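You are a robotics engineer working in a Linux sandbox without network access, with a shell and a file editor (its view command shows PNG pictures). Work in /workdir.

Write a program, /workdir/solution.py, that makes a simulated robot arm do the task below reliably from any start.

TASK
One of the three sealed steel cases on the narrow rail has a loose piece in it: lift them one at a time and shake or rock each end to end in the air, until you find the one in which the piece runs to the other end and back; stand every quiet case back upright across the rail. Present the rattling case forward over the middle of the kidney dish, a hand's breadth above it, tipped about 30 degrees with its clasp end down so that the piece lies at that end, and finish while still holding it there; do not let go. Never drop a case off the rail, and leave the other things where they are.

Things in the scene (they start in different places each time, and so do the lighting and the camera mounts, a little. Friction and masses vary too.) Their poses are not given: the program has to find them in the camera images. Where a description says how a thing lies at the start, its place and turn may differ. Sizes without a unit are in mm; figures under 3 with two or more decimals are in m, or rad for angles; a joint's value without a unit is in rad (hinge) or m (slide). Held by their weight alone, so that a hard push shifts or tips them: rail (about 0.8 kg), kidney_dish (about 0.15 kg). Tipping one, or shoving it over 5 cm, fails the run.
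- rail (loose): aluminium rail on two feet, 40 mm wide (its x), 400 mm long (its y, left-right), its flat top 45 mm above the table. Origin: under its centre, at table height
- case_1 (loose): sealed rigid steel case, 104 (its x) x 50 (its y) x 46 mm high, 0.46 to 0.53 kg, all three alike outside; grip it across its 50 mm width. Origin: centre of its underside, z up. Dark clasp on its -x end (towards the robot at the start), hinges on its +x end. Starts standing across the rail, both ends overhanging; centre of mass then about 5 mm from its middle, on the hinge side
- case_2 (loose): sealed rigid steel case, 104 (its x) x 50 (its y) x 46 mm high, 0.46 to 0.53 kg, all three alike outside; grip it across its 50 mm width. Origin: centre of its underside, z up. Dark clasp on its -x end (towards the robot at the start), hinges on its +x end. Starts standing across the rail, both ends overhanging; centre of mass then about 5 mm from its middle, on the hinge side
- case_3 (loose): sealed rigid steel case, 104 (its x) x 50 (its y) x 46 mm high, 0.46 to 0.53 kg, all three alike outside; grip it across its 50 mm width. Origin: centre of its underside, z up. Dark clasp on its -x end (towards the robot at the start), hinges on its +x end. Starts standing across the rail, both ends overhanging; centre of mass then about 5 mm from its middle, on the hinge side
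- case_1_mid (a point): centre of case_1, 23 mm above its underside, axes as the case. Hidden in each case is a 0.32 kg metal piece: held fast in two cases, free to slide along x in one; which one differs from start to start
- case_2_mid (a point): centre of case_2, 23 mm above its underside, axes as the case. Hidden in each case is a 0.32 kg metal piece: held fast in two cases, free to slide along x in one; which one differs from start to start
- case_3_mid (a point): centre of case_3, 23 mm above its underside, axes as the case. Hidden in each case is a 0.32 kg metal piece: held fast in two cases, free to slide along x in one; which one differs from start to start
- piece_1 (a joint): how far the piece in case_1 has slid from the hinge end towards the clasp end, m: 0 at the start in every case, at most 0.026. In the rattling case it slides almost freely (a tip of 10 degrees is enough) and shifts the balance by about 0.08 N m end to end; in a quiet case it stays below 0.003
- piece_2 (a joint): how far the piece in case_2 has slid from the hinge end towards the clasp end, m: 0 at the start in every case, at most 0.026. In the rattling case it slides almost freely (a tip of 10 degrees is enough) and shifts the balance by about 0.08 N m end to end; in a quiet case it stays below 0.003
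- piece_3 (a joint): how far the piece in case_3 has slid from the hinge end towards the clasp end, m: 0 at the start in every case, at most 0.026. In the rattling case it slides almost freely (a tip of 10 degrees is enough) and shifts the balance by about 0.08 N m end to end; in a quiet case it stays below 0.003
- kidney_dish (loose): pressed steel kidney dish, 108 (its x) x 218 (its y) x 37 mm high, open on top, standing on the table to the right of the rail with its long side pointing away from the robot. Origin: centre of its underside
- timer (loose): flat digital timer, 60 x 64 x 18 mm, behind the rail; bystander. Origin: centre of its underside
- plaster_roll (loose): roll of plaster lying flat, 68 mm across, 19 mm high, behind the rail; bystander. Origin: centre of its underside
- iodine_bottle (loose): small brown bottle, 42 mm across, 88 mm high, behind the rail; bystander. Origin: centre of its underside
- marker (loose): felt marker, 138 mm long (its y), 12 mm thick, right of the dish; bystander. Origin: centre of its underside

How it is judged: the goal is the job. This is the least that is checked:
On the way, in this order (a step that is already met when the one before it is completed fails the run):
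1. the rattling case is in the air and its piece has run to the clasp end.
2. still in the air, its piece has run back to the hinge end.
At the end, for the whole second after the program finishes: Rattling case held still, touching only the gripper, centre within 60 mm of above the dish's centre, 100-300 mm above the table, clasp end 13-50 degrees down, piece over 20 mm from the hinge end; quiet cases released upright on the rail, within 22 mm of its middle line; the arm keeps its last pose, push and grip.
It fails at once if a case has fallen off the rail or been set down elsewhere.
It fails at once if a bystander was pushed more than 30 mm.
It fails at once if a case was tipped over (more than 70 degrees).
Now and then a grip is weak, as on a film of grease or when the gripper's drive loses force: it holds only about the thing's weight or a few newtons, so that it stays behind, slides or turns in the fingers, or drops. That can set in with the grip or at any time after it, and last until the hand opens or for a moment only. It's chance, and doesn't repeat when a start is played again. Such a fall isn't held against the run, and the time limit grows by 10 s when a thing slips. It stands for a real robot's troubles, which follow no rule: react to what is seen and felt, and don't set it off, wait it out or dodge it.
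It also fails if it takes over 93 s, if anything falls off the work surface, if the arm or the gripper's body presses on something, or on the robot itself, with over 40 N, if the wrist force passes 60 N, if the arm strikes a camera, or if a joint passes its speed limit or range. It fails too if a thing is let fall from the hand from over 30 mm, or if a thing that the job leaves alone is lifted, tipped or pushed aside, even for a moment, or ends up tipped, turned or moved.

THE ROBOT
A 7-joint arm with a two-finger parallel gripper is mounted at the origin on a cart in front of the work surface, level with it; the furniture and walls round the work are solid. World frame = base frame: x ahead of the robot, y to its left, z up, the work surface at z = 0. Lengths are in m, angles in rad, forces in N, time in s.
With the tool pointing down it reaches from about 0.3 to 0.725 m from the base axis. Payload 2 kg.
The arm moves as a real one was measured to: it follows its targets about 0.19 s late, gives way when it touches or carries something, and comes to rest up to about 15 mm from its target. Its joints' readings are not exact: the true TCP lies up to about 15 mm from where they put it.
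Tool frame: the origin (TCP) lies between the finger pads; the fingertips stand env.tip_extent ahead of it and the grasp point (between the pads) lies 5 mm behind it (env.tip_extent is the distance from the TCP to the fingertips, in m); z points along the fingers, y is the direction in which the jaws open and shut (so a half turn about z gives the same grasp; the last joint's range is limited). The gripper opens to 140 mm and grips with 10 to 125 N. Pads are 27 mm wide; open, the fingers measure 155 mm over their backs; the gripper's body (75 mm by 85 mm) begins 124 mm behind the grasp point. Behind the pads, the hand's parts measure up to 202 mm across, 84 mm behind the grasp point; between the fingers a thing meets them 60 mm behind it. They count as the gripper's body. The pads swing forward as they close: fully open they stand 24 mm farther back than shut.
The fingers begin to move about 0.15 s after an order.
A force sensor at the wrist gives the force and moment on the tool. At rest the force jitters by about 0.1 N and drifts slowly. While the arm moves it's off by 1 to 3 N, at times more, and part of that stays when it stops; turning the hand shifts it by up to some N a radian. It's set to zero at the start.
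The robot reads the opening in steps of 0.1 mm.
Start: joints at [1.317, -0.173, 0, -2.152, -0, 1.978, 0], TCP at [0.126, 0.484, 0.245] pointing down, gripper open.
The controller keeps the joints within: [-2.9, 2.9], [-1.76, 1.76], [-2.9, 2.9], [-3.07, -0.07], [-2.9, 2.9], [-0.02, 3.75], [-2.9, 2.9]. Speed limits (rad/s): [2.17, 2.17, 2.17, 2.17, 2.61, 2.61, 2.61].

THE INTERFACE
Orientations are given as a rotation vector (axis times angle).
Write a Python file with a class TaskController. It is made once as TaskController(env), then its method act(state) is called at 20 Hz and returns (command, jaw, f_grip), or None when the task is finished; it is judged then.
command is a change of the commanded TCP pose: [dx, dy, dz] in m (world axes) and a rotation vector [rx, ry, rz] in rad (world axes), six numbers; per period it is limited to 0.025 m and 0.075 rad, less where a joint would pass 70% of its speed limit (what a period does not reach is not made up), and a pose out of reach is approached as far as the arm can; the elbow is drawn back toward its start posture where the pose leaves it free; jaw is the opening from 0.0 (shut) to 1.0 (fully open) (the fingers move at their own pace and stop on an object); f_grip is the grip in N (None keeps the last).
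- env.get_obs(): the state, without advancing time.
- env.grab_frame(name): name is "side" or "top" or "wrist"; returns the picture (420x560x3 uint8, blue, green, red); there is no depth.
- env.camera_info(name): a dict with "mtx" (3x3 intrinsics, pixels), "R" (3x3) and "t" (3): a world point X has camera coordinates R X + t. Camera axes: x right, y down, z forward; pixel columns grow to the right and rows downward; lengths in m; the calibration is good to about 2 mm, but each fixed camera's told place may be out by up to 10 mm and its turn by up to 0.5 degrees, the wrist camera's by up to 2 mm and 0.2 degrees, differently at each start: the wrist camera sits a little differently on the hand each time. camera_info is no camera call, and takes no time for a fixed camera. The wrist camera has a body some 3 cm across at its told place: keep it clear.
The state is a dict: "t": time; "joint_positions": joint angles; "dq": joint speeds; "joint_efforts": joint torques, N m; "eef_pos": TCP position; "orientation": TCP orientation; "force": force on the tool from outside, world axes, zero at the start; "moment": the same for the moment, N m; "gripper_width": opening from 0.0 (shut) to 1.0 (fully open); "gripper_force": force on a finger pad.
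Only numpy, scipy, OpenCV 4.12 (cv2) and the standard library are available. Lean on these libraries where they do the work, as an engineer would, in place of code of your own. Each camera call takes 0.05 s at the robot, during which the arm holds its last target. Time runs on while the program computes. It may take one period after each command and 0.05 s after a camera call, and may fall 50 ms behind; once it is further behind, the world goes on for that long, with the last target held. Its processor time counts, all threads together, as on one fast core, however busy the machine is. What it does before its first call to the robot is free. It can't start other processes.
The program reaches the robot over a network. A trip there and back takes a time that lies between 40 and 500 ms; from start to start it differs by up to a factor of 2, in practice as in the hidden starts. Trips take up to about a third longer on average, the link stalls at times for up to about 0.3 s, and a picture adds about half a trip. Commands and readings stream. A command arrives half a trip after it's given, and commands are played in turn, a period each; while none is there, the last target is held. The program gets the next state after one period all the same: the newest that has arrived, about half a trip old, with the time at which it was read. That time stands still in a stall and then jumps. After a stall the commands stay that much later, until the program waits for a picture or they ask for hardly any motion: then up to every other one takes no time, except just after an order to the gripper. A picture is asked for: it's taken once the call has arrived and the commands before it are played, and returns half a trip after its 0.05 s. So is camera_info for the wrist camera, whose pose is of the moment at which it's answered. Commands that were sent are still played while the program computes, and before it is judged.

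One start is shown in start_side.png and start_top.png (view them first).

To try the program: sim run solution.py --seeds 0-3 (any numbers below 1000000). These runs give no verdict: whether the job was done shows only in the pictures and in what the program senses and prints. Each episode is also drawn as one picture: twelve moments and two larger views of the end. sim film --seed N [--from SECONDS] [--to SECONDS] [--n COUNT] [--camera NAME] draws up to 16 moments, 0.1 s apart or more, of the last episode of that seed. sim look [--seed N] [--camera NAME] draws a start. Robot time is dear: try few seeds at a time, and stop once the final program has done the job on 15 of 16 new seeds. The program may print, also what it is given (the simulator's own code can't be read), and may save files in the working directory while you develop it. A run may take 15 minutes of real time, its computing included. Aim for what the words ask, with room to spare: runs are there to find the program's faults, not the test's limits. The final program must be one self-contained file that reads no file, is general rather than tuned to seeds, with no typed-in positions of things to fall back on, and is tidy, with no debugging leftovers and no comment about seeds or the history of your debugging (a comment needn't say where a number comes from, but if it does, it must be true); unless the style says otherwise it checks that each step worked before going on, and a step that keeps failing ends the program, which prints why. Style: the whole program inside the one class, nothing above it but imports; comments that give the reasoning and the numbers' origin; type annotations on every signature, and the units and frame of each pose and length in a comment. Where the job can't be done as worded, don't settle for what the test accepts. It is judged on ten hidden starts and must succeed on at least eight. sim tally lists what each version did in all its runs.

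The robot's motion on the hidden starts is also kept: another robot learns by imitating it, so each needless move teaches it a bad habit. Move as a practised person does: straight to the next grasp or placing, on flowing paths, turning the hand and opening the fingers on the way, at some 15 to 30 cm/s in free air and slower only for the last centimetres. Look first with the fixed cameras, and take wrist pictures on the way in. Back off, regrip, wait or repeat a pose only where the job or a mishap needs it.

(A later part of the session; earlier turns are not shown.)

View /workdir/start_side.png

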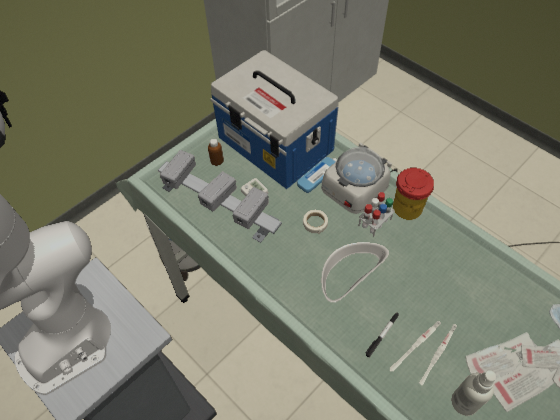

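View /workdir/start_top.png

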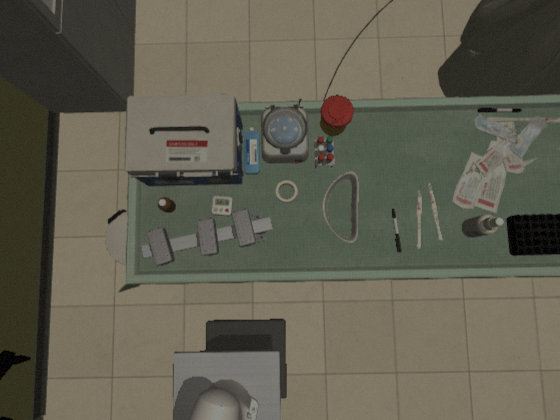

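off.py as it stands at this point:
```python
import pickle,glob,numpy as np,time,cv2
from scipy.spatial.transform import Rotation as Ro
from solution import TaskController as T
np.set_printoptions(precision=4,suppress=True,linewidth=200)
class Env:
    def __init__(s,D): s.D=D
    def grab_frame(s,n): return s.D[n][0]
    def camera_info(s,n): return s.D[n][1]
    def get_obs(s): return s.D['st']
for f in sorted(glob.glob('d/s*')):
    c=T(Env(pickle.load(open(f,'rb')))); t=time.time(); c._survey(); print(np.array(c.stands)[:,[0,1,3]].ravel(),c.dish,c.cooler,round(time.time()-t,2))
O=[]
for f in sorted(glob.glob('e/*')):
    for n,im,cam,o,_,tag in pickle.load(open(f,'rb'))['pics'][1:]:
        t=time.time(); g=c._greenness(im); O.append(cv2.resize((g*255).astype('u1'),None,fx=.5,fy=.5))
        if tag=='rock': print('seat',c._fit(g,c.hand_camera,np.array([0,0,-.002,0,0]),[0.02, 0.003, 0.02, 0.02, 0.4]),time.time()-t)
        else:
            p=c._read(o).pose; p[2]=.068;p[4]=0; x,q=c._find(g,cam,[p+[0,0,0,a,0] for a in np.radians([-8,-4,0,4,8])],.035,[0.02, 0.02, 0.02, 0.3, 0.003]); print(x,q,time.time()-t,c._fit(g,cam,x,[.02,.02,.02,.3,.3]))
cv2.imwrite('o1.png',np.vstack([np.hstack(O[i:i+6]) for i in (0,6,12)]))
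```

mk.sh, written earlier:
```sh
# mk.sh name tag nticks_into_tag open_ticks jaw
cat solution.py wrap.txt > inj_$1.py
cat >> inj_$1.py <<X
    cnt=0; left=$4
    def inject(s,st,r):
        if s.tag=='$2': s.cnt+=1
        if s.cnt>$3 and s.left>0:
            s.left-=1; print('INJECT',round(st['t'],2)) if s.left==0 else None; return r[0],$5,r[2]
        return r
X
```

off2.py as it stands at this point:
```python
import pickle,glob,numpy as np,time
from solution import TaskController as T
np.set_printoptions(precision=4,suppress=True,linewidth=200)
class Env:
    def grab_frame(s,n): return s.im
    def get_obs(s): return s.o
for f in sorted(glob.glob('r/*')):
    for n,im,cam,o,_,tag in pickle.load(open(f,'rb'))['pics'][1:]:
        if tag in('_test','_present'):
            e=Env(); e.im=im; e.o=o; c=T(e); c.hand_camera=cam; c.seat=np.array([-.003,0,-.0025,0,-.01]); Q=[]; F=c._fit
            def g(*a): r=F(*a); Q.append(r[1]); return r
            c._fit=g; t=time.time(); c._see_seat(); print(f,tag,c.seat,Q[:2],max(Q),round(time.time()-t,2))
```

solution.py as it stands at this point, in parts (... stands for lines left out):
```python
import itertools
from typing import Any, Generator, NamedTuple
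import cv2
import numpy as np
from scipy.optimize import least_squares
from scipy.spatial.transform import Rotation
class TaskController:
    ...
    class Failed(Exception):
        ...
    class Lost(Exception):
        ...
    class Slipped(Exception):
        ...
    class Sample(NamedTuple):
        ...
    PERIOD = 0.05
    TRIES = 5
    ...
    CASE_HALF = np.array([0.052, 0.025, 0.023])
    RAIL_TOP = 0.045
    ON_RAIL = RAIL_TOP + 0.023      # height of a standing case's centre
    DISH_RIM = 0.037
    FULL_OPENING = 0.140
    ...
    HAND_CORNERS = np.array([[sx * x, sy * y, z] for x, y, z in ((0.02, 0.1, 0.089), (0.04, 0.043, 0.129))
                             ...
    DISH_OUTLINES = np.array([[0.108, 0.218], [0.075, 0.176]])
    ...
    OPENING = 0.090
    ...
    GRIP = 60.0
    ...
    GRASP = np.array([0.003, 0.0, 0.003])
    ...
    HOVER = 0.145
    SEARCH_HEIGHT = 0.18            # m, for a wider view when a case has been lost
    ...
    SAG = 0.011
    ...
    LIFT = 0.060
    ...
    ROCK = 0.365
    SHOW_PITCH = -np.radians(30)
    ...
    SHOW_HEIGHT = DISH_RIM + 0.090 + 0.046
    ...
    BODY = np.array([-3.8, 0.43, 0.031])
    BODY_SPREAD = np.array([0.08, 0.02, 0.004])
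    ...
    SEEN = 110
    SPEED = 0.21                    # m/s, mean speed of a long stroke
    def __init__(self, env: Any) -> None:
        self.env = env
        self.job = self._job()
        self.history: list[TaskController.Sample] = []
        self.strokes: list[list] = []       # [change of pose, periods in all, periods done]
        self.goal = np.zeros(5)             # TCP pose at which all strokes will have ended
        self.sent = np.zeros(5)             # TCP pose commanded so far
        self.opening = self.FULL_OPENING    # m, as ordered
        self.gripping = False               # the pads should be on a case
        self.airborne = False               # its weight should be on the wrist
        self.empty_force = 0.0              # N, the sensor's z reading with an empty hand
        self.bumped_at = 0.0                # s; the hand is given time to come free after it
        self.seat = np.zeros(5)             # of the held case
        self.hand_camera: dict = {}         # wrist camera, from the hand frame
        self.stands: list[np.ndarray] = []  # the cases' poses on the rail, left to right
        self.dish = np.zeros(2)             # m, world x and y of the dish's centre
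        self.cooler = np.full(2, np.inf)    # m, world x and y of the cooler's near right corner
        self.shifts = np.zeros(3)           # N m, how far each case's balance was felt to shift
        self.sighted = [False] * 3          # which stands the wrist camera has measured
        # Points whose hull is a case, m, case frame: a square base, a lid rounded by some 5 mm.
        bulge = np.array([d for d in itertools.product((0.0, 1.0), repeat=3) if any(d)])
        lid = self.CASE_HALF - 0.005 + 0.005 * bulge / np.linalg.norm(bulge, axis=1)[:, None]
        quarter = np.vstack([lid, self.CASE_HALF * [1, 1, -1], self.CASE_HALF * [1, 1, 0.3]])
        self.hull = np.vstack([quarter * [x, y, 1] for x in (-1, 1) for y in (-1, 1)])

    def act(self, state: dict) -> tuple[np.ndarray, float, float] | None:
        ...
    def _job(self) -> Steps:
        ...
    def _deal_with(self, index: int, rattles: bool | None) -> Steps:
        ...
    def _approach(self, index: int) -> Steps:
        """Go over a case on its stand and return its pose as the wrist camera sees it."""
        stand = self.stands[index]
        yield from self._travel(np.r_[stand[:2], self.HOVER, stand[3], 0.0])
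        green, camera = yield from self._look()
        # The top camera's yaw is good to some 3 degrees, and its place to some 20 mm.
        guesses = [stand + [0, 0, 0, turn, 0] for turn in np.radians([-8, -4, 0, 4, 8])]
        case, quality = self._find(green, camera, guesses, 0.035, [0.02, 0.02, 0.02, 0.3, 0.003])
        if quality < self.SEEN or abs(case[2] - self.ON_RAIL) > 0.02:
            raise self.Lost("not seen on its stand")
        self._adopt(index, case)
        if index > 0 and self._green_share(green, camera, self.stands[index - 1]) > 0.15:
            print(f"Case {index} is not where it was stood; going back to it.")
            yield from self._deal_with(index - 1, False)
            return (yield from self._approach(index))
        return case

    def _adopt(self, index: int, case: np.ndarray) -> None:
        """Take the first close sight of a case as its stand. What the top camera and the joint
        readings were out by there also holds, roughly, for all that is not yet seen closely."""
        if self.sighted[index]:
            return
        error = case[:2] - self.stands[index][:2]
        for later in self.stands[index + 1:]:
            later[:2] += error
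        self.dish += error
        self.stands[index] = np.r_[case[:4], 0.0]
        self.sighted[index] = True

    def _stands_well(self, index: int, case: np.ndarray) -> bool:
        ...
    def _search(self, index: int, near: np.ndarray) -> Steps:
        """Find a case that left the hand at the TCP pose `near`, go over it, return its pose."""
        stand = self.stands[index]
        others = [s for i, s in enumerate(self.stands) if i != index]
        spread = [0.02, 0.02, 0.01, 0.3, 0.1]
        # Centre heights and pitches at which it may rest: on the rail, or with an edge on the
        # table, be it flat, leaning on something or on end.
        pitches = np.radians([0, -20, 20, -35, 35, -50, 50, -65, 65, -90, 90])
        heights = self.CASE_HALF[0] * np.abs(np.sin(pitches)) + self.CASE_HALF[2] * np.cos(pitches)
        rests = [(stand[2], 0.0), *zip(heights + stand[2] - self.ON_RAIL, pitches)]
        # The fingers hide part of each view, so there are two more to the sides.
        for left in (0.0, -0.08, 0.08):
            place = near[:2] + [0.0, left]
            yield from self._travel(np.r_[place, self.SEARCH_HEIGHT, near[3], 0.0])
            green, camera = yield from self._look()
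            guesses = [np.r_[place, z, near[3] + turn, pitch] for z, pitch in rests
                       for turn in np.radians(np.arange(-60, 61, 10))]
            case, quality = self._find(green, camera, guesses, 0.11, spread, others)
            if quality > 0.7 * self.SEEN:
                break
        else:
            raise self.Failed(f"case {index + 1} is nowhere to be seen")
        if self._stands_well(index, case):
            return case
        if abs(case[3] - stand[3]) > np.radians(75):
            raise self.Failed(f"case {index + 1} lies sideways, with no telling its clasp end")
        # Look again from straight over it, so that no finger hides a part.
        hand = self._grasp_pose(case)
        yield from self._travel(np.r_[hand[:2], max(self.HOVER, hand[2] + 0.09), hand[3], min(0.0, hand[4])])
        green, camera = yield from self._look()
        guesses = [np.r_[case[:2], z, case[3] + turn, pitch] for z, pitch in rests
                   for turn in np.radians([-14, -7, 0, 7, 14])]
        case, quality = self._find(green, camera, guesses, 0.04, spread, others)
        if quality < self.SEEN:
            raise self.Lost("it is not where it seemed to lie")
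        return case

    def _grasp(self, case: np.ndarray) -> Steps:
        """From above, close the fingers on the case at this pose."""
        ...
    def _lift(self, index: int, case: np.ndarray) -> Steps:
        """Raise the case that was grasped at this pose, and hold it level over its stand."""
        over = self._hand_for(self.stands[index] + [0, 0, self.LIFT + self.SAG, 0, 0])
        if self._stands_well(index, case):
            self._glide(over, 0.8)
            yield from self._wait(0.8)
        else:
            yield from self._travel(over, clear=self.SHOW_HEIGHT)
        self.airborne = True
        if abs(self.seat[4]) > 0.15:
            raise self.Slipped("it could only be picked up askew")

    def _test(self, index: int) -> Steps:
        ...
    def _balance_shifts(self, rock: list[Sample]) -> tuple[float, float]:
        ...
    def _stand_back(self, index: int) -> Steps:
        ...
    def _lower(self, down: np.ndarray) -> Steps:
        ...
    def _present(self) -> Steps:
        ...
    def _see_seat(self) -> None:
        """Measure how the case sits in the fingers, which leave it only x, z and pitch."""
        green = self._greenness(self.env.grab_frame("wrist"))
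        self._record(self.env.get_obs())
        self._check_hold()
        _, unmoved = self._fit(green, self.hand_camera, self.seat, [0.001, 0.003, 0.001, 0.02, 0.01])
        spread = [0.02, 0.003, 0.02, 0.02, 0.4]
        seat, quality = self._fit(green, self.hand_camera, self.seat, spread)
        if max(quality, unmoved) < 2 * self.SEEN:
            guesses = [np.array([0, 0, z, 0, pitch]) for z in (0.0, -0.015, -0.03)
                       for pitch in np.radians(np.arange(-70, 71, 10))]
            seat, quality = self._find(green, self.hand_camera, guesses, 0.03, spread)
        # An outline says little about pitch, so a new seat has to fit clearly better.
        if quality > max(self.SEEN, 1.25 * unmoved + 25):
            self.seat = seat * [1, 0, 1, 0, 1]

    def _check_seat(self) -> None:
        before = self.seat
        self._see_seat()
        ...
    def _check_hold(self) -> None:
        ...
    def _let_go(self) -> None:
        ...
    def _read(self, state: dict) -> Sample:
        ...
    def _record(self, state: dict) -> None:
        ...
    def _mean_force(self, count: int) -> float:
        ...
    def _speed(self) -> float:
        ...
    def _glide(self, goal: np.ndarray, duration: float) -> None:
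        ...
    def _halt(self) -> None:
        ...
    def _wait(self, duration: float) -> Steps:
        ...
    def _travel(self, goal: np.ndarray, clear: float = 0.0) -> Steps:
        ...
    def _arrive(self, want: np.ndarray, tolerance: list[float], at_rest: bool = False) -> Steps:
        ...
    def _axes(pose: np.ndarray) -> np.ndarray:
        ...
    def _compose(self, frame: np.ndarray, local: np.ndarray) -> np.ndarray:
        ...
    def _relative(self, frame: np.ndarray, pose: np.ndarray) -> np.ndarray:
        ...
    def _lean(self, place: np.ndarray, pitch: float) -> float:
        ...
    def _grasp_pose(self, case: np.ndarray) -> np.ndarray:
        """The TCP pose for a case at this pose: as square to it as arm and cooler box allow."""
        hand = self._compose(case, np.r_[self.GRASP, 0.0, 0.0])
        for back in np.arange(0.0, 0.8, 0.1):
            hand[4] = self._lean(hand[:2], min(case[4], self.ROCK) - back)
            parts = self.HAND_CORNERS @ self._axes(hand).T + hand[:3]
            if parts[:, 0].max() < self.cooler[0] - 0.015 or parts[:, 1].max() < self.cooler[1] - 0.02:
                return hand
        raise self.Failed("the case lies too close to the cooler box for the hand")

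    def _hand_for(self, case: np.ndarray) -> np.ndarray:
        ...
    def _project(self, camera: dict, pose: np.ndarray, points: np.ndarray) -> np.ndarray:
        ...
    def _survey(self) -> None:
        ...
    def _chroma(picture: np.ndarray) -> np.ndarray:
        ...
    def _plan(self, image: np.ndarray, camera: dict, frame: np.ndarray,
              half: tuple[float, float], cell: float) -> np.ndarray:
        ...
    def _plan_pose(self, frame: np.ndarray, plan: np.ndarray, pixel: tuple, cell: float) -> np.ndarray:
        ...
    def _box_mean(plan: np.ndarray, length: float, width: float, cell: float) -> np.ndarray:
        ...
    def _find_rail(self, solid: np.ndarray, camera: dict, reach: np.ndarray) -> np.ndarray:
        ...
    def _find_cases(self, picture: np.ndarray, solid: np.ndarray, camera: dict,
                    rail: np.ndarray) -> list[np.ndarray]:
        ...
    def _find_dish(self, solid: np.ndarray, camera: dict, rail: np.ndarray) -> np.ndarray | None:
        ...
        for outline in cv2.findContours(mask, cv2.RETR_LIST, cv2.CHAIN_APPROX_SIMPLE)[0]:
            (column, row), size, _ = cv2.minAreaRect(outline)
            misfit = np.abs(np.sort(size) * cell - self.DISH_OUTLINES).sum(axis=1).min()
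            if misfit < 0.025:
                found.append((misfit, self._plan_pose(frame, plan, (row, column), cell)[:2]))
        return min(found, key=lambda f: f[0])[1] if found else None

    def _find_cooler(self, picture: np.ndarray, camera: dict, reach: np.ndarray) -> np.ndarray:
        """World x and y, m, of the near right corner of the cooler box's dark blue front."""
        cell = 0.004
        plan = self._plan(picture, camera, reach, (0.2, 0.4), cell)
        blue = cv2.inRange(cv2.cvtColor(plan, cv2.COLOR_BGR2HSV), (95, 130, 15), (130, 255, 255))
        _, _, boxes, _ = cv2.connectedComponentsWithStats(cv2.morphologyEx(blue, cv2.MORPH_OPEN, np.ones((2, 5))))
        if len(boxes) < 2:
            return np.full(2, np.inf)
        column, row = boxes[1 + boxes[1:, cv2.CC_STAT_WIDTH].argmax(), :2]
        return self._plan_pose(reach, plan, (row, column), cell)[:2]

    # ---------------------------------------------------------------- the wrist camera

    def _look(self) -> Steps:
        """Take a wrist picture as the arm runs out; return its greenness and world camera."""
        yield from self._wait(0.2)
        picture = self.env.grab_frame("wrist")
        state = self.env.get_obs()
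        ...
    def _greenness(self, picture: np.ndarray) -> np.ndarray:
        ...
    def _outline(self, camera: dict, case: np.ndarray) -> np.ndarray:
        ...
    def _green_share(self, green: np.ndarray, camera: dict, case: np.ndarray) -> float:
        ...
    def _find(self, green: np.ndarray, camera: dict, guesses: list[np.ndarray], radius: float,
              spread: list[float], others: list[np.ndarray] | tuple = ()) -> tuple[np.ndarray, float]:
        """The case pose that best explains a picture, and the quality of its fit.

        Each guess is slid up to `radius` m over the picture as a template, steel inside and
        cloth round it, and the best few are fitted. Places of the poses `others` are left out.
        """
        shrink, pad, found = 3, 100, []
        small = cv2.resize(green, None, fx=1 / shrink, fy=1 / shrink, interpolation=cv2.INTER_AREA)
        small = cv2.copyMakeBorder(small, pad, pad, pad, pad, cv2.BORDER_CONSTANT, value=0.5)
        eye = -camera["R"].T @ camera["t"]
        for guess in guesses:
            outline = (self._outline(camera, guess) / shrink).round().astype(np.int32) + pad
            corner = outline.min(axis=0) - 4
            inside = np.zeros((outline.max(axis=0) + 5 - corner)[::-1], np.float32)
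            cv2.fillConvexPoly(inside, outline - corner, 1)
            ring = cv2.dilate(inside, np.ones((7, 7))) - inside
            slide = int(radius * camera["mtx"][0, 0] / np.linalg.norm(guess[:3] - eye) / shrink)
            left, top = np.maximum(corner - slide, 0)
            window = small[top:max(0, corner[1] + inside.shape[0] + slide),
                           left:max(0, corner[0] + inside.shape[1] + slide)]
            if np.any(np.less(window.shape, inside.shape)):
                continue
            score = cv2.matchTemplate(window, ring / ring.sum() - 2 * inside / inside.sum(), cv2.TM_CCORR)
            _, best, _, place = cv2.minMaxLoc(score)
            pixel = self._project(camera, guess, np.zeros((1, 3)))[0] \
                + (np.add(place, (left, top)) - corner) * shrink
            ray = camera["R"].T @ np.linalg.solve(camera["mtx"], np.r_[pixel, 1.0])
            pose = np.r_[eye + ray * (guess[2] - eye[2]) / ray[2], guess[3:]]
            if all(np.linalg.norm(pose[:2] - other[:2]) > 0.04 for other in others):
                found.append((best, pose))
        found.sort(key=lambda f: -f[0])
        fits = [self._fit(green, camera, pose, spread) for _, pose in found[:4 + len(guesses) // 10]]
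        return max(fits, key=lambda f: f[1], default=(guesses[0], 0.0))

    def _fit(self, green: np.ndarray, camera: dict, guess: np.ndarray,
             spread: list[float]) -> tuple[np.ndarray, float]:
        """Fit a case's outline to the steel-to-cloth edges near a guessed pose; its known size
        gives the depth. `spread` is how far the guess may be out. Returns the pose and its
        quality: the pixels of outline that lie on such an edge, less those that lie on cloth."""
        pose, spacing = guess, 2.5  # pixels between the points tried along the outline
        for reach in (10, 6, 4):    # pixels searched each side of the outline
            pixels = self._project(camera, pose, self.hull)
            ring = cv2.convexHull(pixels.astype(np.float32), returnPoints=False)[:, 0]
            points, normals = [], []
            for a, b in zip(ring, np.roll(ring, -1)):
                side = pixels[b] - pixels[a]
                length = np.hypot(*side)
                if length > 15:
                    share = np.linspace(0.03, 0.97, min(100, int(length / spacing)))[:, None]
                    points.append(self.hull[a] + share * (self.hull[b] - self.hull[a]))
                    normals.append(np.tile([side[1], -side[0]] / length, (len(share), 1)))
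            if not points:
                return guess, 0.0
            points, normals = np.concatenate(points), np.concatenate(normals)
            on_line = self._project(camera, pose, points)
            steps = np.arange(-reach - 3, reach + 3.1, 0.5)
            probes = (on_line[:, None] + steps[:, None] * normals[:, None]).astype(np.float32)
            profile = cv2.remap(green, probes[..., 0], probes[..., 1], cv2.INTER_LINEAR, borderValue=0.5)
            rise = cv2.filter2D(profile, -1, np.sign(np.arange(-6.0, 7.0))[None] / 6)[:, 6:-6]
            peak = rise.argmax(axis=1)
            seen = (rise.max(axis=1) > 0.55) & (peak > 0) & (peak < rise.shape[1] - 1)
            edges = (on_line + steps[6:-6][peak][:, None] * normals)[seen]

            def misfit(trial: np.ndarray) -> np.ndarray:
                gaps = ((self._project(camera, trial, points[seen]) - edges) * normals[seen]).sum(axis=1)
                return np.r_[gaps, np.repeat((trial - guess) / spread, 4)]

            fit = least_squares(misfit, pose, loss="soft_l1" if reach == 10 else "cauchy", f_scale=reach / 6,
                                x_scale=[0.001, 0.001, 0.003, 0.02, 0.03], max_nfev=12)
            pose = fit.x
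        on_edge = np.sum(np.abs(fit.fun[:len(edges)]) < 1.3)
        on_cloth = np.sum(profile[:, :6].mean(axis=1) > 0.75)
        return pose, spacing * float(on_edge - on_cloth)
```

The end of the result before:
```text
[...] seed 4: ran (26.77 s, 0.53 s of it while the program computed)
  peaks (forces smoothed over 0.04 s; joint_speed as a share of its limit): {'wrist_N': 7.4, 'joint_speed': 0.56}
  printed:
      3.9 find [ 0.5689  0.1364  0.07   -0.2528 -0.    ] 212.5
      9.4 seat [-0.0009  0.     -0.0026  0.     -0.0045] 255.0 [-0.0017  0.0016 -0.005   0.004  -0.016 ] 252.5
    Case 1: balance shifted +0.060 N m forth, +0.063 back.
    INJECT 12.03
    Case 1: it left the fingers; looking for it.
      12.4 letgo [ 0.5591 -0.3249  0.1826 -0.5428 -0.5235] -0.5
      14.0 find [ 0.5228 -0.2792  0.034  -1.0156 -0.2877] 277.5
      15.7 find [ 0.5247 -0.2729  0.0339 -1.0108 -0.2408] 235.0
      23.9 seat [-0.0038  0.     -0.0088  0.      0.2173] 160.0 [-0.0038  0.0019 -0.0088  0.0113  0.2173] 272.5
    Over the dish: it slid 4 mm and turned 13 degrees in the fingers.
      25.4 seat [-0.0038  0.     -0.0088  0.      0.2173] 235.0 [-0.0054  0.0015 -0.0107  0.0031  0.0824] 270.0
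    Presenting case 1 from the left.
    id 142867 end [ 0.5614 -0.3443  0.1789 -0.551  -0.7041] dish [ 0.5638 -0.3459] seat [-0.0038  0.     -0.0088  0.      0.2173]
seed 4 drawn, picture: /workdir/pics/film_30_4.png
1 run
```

```bash
cd /workdir; cat > vp.py <<'E'
import pickle,sys,cv2,numpy as np
O=[]
for f in sys.argv[1:]:
    for p in pickle.load(open(f,'rb'))['pics'][2:]:
        im=p[1].copy(); cv2.putText(im,f"{f} {p[3]['t']:.1f} {p[5]}",(5,20),0,.7,(0,0,255),2); O.append(cv2.resize(im,None,fx=.75,fy=.75))
O+=[O[0]*0]*(-len(O)%4)
cv2.imwrite('o1.png',np.vstack([np.hstack(O[i:i+4]) for i in range(0,len(O),4)]))
E
python3 vp.py r/151305.pkl r/145573.pkl r/142867.pkl
```

View /workdir/o1.png

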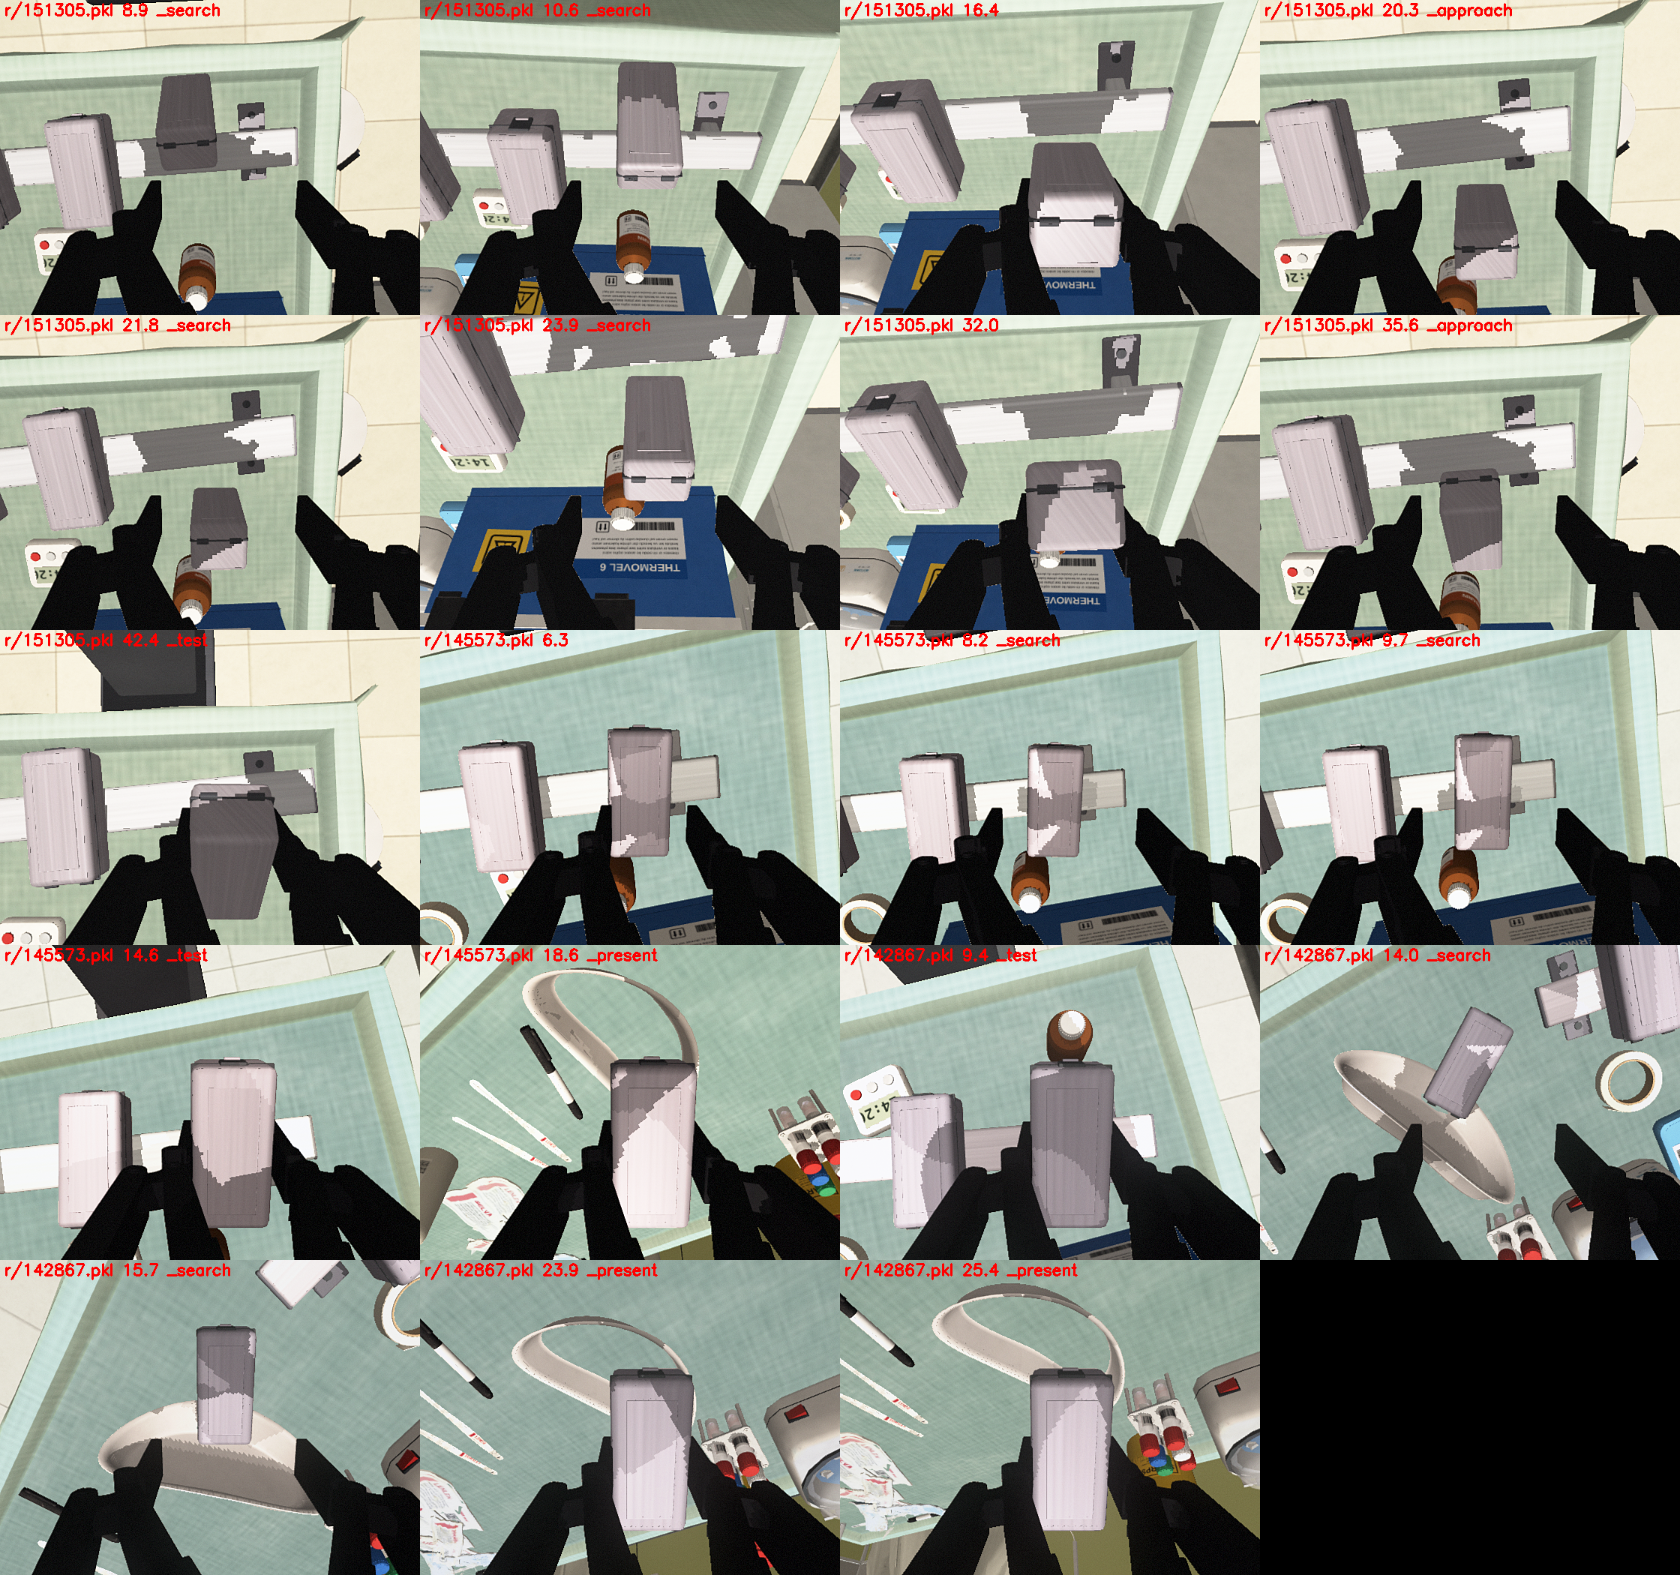

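```bash
cd /workdir; python3 - <<'E'
s=open('solution.py').read()
def rep(a,b):
    global s
    assert s.count(a)==1,(a,s.count(a)); s=s.replace(a,b)
def between(a,b,new):
    global s
    i=s.index(a); j=s.index(b,i); s=s[:i]+new+s[j:]
between("    def _find_cooler(","    # ---------------------------------------------------------------- the wrist",'''    def _find_cooler(self, picture: np.ndarray, camera: dict, reach: np.ndarray) -> float:
        """World x, m, at which the cooler box's blue front meets the table (inf if none does)."""
        cell = 0.004
        plan = self._plan(picture, camera, reach, (0.2, 0.4), cell).astype(np.float32)
        blue = plan[..., 0] > 1.5 * plan[..., 2] + 8
        rows = np.flatnonzero(blue.sum(axis=1) * cell > 0.1)
        return self._plan_pose(reach, plan, (rows[0], 0), cell)[0] if len(rows) else np.inf

''')
rep("np.full(2, np.inf)    # m, world x and y of the cooler's near right corner","np.inf                # m, world x of the cooler box's front")
rep("parts[:, 0].max() < self.cooler[0] - 0.015 or parts[:, 1].max() < self.cooler[1] - 0.02","parts[:, 0].max() < self.cooler - 0.015")
rep("        self.dish += error\n","        self.dish += error\n        self.cooler += error[0]\n")
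rep("""        if self.sighted[index]:
            return
""","""        if self.sighted[index] or abs(case[2] - self.ON_RAIL) > 0.02 or abs(case[4]) > 0.12:
            return
""")
rep("""        if quality < self.SEEN or abs(case[2] - self.ON_RAIL) > 0.02:
            raise self.Lost("not seen on its stand")
        self._adopt(index, case)
""","""        if quality > self.SEEN:
            self._adopt(index, case)
        if quality <= self.SEEN or not self._stands_well(index, case):
            raise self.Lost("not seen on its stand")
""")
rep("""        if self._stands_well(index, case):
            return case
""","""        self._adopt(index, case)
        if self._stands_well(index, case):
            return case
""")
rep("spread = [0.02, 0.02, 0.01, 0.3, 0.1]","spread = [0.02, 0.02, 0.003, 0.2, 0.04]")
rep("np.radians([0, -20, 20, -35, 35, -50, 50, -65, 65, -90, 90])","np.radians([0, *range(15, 91, 15), *range(-15, -90, -15)])")
rep("""            raise self.Lost("it is not where it seemed to lie")
""","""            raise self.Lost("it is not where it seemed to lie")
        # On end it looks alike either way up, but it tips off the rail's near side clasp first.
        if abs(case[4]) > 1.4 and case[4] * self._relative(stand, case)[0] < 0:
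            case[4] -= np.copysign(np.pi, case[4])
""")
rep("""x_scale=[0.001, 0.001, 0.003, 0.02, 0.03], max_nfev=12)""","""x_scale=[0.001, 0.001, 0.003, 0.02, 0.03], max_nfev=12,
                                bounds=(guess - 3 * np.array(spread), guess + 3 * np.array(spread)))""")
rep("""        return max(fits, key=lambda f: f[1], default=(guesses[0], 0.0))""","""        # A small tilt hardly shows in an outline, so a tilted pose has to earn its place.
        return max(fits, key=lambda f: f[1] - min(30.0, 150 * abs(f[0][4])), default=(guesses[0], 0.0))""")
rep("""            self.seat = seat * [1, 0, 1, 0, 1]

""","""            self.seat = seat * [1, 0, 1, 0, 1]
        if self.seat[2] < -0.04:
            raise self.Lost("it is below the fingertips")

""")
rep("self.seat, [0.001, 0.003, 0.001, 0.02, 0.01])","self.seat, [0.001, 0.003, 0.0015, 0.02, 0.015])")
open('solution.py','w').write(s)
E
python3 off.py | cut -c1-170; sed -i "s/glob.glob('r\/\*')/glob.glob('r0\/*')/" off2.py; python3 off2.py
sh mk.sh a _test 24 3 0.4;  sh mk.sh b _test 30 1 0.356; sim run inj_a.py --seeds 3; sim run inj_b.py --seeds 6
```

```text
[ 0.5194  0.1967 -0.1396  0.4958  0.0746 -0.2793  0.4682 -0.0699 -0.3142] [ 0.5572 -0.2731] 0.672 0.1
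[ 0.4448  0.1875  0.1484  0.4654  0.0529  0.1833  0.4826 -0.0515  0.1484] [ 0.5609 -0.341 ] 0.66 0.09
[ 0.4642  0.1639 -0.0524  0.4682  0.0333  0.0524  0.4691 -0.0809  0.192 ] [ 0.5618 -0.3124] 0.668 0.1
[ 0.4895  0.1293 -0.2618  0.4666  0.005  -0.2618  0.4468 -0.1183 -0.1222] [ 0.5194 -0.3227] 0.676 0.1
[ 0.5065  0.1007 -0.2182  0.4964 -0.0078 -0.1833  0.4875 -0.1347  0.0262] [ 0.512  -0.4024] 0.664 0.1
[ 0.555   0.1423 -0.2531  0.5369  0.0253 -0.1833  0.5095 -0.0896 -0.2182] [ 0.5543 -0.3429] 0.66 0.1
[ 0.5203  0.148  -0.0611  0.5109  0.0121  0.0436  0.5014 -0.0924  0.0436] [ 0.5641 -0.3285] inf 0.1
[ 0.4887  0.1157 -0.0349  0.4838 -0.0184 -0.1396  0.4667 -0.1432 -0.1047] [ 0.5392 -0.4225] 0.668 0.1
[ 0.4808  0.1179  0.0611  0.4884 -0.0059  0.0611  0.5049 -0.135   0.096 ] [ 0.5412 -0.4444] 0.668 0.09
[ 0.5124  0.1547  0.2007  0.5213  0.0195 -0.0087  0.5366 -0.095   0.1658] [ 0.5435 -0.3379] 0.68 0.1
[ 0.4937  0.1195  0.068  -0.2781 -0.    ] 242.5 0.09510087966918945 (array([ 0.4936,  0.1195,  0.0682, -0.2781, -0.0052]), 240.0)
[ 0.4688 -0.0069  0.067  -0.2558 -0.0001] 280.0 0.08632516860961914 (array([ 0.4683, -0.0068,  0.0678, -0.2558, -0.0268]), 285.0)
[ 0.4459 -0.1308  0.0693 -0.1419 -0.0001] 242.5 0.0876917839050293 (array([ 0.4457, -0.1308,  0.0696, -0.1415, -0.0301]), 240.0)
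[ 0.5244  0.1892  0.0693 -0.1448 -0.0002] 255.0 0.10388326644897461 (array([ 0.5238,  0.1892,  0.0701, -0.1462, -0.0403]), 257.5)
[ 0.4968  0.0657  0.0685 -0.3219 -0.0001] 225.0 0.08751749992370605 (array([ 0.4965,  0.0658,  0.0692, -0.3234, -0.0232]), 227.5)
[ 0.4682 -0.0799  0.0693 -0.2778 -0.0001] 237.5 0.09466338157653809 (array([ 0.4678, -0.0799,  0.0699, -0.2764, -0.0169]), 237.5)
[ 0.4598  0.1706  0.0678  0.1477 -0.0002] 240.0 0.0792689323425293 (array([ 0.4589,  0.1705,  0.0689,  0.1494, -0.0613]), 240.0)
[ 0.4833  0.0363  0.0686  0.18   -0.0001] 275.0 0.07530879974365234 (array([ 0.4827,  0.0362,  0.0694,  0.1815, -0.0382]), 280.0)
[ 0.4988 -0.0701  0.069   0.158  -0.0001] 190.0 0.07235550880432129 (array([ 0.4985, -0.0701,  0.0693,  0.1578, -0.0231]), 197.5)
[ 0.5244  0.189   0.0694 -0.1475 -0.0001] 252.5 0.08441567420959473 (array([ 0.5239,  0.189 ,  0.0699, -0.1492, -0.0258]), 255.0)
seat (array([-0.0002,  0.002 , -0.0002,  0.0035, -0.0287]), 242.5) 0.02521800994873047
[ 0.4964  0.067   0.0685 -0.3161 -0.0001] 235.0 0.07629704475402832 (array([ 0.496 ,  0.0671,  0.0694, -0.3182, -0.023 ]), 237.5)
seat (array([-0.0031,  0.002 , -0.0012,  0.0032, -0.0159]), 235.0) 0.02672863006591797
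[ 0.4684 -0.0787  0.0687 -0.2739 -0.0002] 242.5 0.08501315116882324 (array([ 0.4678, -0.0785,  0.0697, -0.2751, -0.0284]), 247.5)
seat (array([-0.0037,  0.0021, -0.0014,  0.0002, -0.0243]), 205.0) 0.02512359619140625
[ 0.4603  0.1708  0.0673  0.1475 -0.0001] 242.5 0.0790719985961914 (array([ 0.4598,  0.1707,  0.0678,  0.1493, -0.0329]), 245.0)
seat (array([-0.0027,  0.0004, -0.0012,  0.0042, -0.0078]), 230.0) 0.0255281925201416
[ 0.4825  0.0374  0.0685  0.1832 -0.0001] 282.5 0.07857751846313477 (array([ 0.4821,  0.0373,  0.0691,  0.1821, -0.0272]), 287.5)
seat (array([-0.0031,  0.0004, -0.0021,  0.0037, -0.0029]), 252.5) 0.02822399139404297
[ 0.4982 -0.069   0.0695  0.164  -0.    ] 190.0 0.0748744010925293 (array([ 0.4981, -0.069 ,  0.0694,  0.1632, -0.0099]), 190.0)
seat (array([-0.0038,  0.0003, -0.0014,  0.0015, -0.0157]), 212.5) 0.0245821475982666
r0/136400.pkl _test [-0.003   0.     -0.0025  0.     -0.01  ] [290.0, 300.0] 300.0 0.06
r0/136400.pkl _test [-0.003   0.     -0.0025  0.     -0.01  ] [305.0, 305.0] 305.0 0.06
r0/136400.pkl _present [-0.003   0.     -0.0025  0.     -0.01  ] [170.0, 157.5] 175.0 0.3
r0/142036.pkl _test [-0.003   0.     -0.0025  0.     -0.01  ] [282.5, 285.0] 285.0 0.05
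r0/142036.pkl _test [-0.003   0.     -0.0025  0.     -0.01  ] [272.5, 275.0] 275.0 0.05
r0/142036.pkl _present [-0.003   0.     -0.0025  0.     -0.01  ] [100.0, 110.0] 110.0 0.29
r0/142036.pkl _present [-0.003   0.     -0.0025  0.     -0.01  ] [172.5, 182.5] 190.0 0.29
r0/144284.pkl _test [-0.003   0.     -0.0025  0.     -0.01  ] [307.5, 292.5] 307.5 0.06
r0/144284.pkl _test [-0.003   0.     -0.0025  0.     -0.01  ] [317.5, 317.5] 317.5 0.05
r0/144284.pkl _present [-0.003   0.     -0.0025  0.     -0.01  ] [160.0, 172.5] 172.5 0.3
r0/144284.pkl _present [-0.003   0.     -0.0025  0.     -0.01  ] [230.0, 227.5] 230.0 0.05
r0/144284.pkl _present [-0.003   0.     -0.0025  0.     -0.01  ] [150.0, 157.5] 162.5 0.25
r0/144284.pkl _present [-0.003   0.     -0.0025  0.     -0.01  ] [222.5, 225.0] 225.0 0.05
r0/144284.pkl _present [-0.003   0.     -0.0025  0.     -0.01  ] [150.0, 145.0] 157.5 0.26
r0/144284.pkl _present [-0.003   0.     -0.0025  0.     -0.01  ] [225.0, 237.5] 237.5 0.05
r0/144284.pkl _present [-0.003   0.     -0.0025  0.     -0.01  ] [142.5, 167.5] 167.5 0.26
r0/144284.pkl _present [-0.003   0.     -0.0025  0.     -0.01  ] [210.0, 215.0] 220.0 0.27
r0/151305.pkl _test [-0.003   0.     -0.0025  0.     -0.01  ] [290.0, 292.5] 292.5 0.05
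r0/151305.pkl _test [-0.003   0.     -0.0025  0.     -0.01  ] [317.5, 305.0] 317.5 0.05
r0/151305.pkl _test [-0.003   0.     -0.0025  0.     -0.01  ] [292.5, 287.5] 292.5 0.04
r0/151305.pkl _test [-0.003   0.     -0.0025  0.     -0.01  ] [292.5, 295.0] 295.0 0.05
seed 3: ran (32.92 s, 0.8 s of it while the program computed)
  peaks (forces smoothed over 0.04 s; joint_speed as a share of its limit): {'wrist_N': 8.01, 'joint_speed': 0.65}
  printed:
      3.4 find [ 0.4705  0.1685  0.0685 -0.0558 -0.0002] 250.0
    INJECT 7.06
    Case 1: it left the fingers; looking for it.
      7.5 letgo [ 0.4696  0.1639  0.1345 -0.063  -0.2782] -0.0
      8.9 find [ 0.4347  0.1338  0.0609  0.0394 -1.1167] 247.5
      10.7 find [ 0.4314  0.1394  0.0589  0.0381 -1.1672] 317.5
    Case 1: it could only be picked up askew; standing it on the rail to grip it afresh.
      16.1 seat [ 0.001   0.     -0.0033 -0.     -0.7099] 320.0 [-0.0018  0.0019 -0.0032 -0.0139 -0.6568] 317.5
      17.4 letgo [ 0.4703  0.1654  0.0722 -0.0672 -0.3419] 6.3
      19.3 find [ 0.4672  0.1672  0.0691 -0.1124 -0.0001] 247.5
      24.1 seat [-0.0027 -0.      0.0048 -0.     -0.0087] 320.0 [-0.0028  0.0016  0.0053 -0.0028 -0.0282] 315.0
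    Case 1: balance shifted -0.022 N m forth, +0.028 back.
      27.8 seat [-0.0027 -0.      0.0048 -0.     -0.0087] 322.5 [-0.0027  0.0016  0.0053 -0.0024 -0.0253] 315.0
    Case 1: balance shifted +0.076 N m forth, +0.071 back.
      31.5 seat [-0.0027 -0.      0.0048 -0.     -0.0087] 247.5 [-0.0027  0.0016  0.006   0.0043 -0.0069] 245.0
    Presenting case 1 from the left.
    id 151305 end [ 0.5639 -0.3007  0.1584 -0.5017 -0.5198] dish [ 0.568  -0.3078] seat [-0.0027 -0.      0.0048 -0.     -0.0087]
seed 3 drawn, picture: /workdir/pics/film_31_3.png
1 run
seed 6: ran (22.7 s, 0.16 s of it while the program computed)
  peaks (forces smoothed over 0.04 s; joint_speed as a share of its limit): {'wrist_N': 6.95, 'joint_speed': 0.54}
  printed:
      3.6 find [ 0.528   0.1456  0.0746 -0.1006  0.    ] 235.0
    INJECT 7.53
      8.7 seat [-0.0029  0.     -0.0029 -0.     -0.0072] 280.0 [-0.0021  0.0021 -0.0082  0.0052 -0.0026] 280.0
    Case 1: balance shifted -0.017 N m forth, -0.022 back.
      10.7 letgo [ 0.5246  0.1449  0.0764 -0.0946  0.0237] -2.0
      12.7 find [ 0.5177  0.008   0.0711  0.0302 -0.0001] 237.5
      17.9 seat [-0.0021  0.     -0.0028  0.     -0.0135] 290.0 [-0.0019  0.0021 -0.0038  0.0083 -0.0098] 290.0
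    Case 2: balance shifted +0.065 N m forth, +0.065 back.
      21.3 seat [-0.0021  0.     -0.0028  0.     -0.0135] 280.0 [-0.0028  0.002  -0.0027  0.0061 -0.0314] 280.0
    Presenting case 2 from the left.
    id 179513 end [ 0.5616 -0.3269  0.1737 -0.5073 -0.5075] dish [ 0.5709 -0.3327] seat [-0.0021  0.     -0.0028  0.     -0.0135]
seed 6 drawn, picture: /workdir/pics/film_32_6.png
1 run
```

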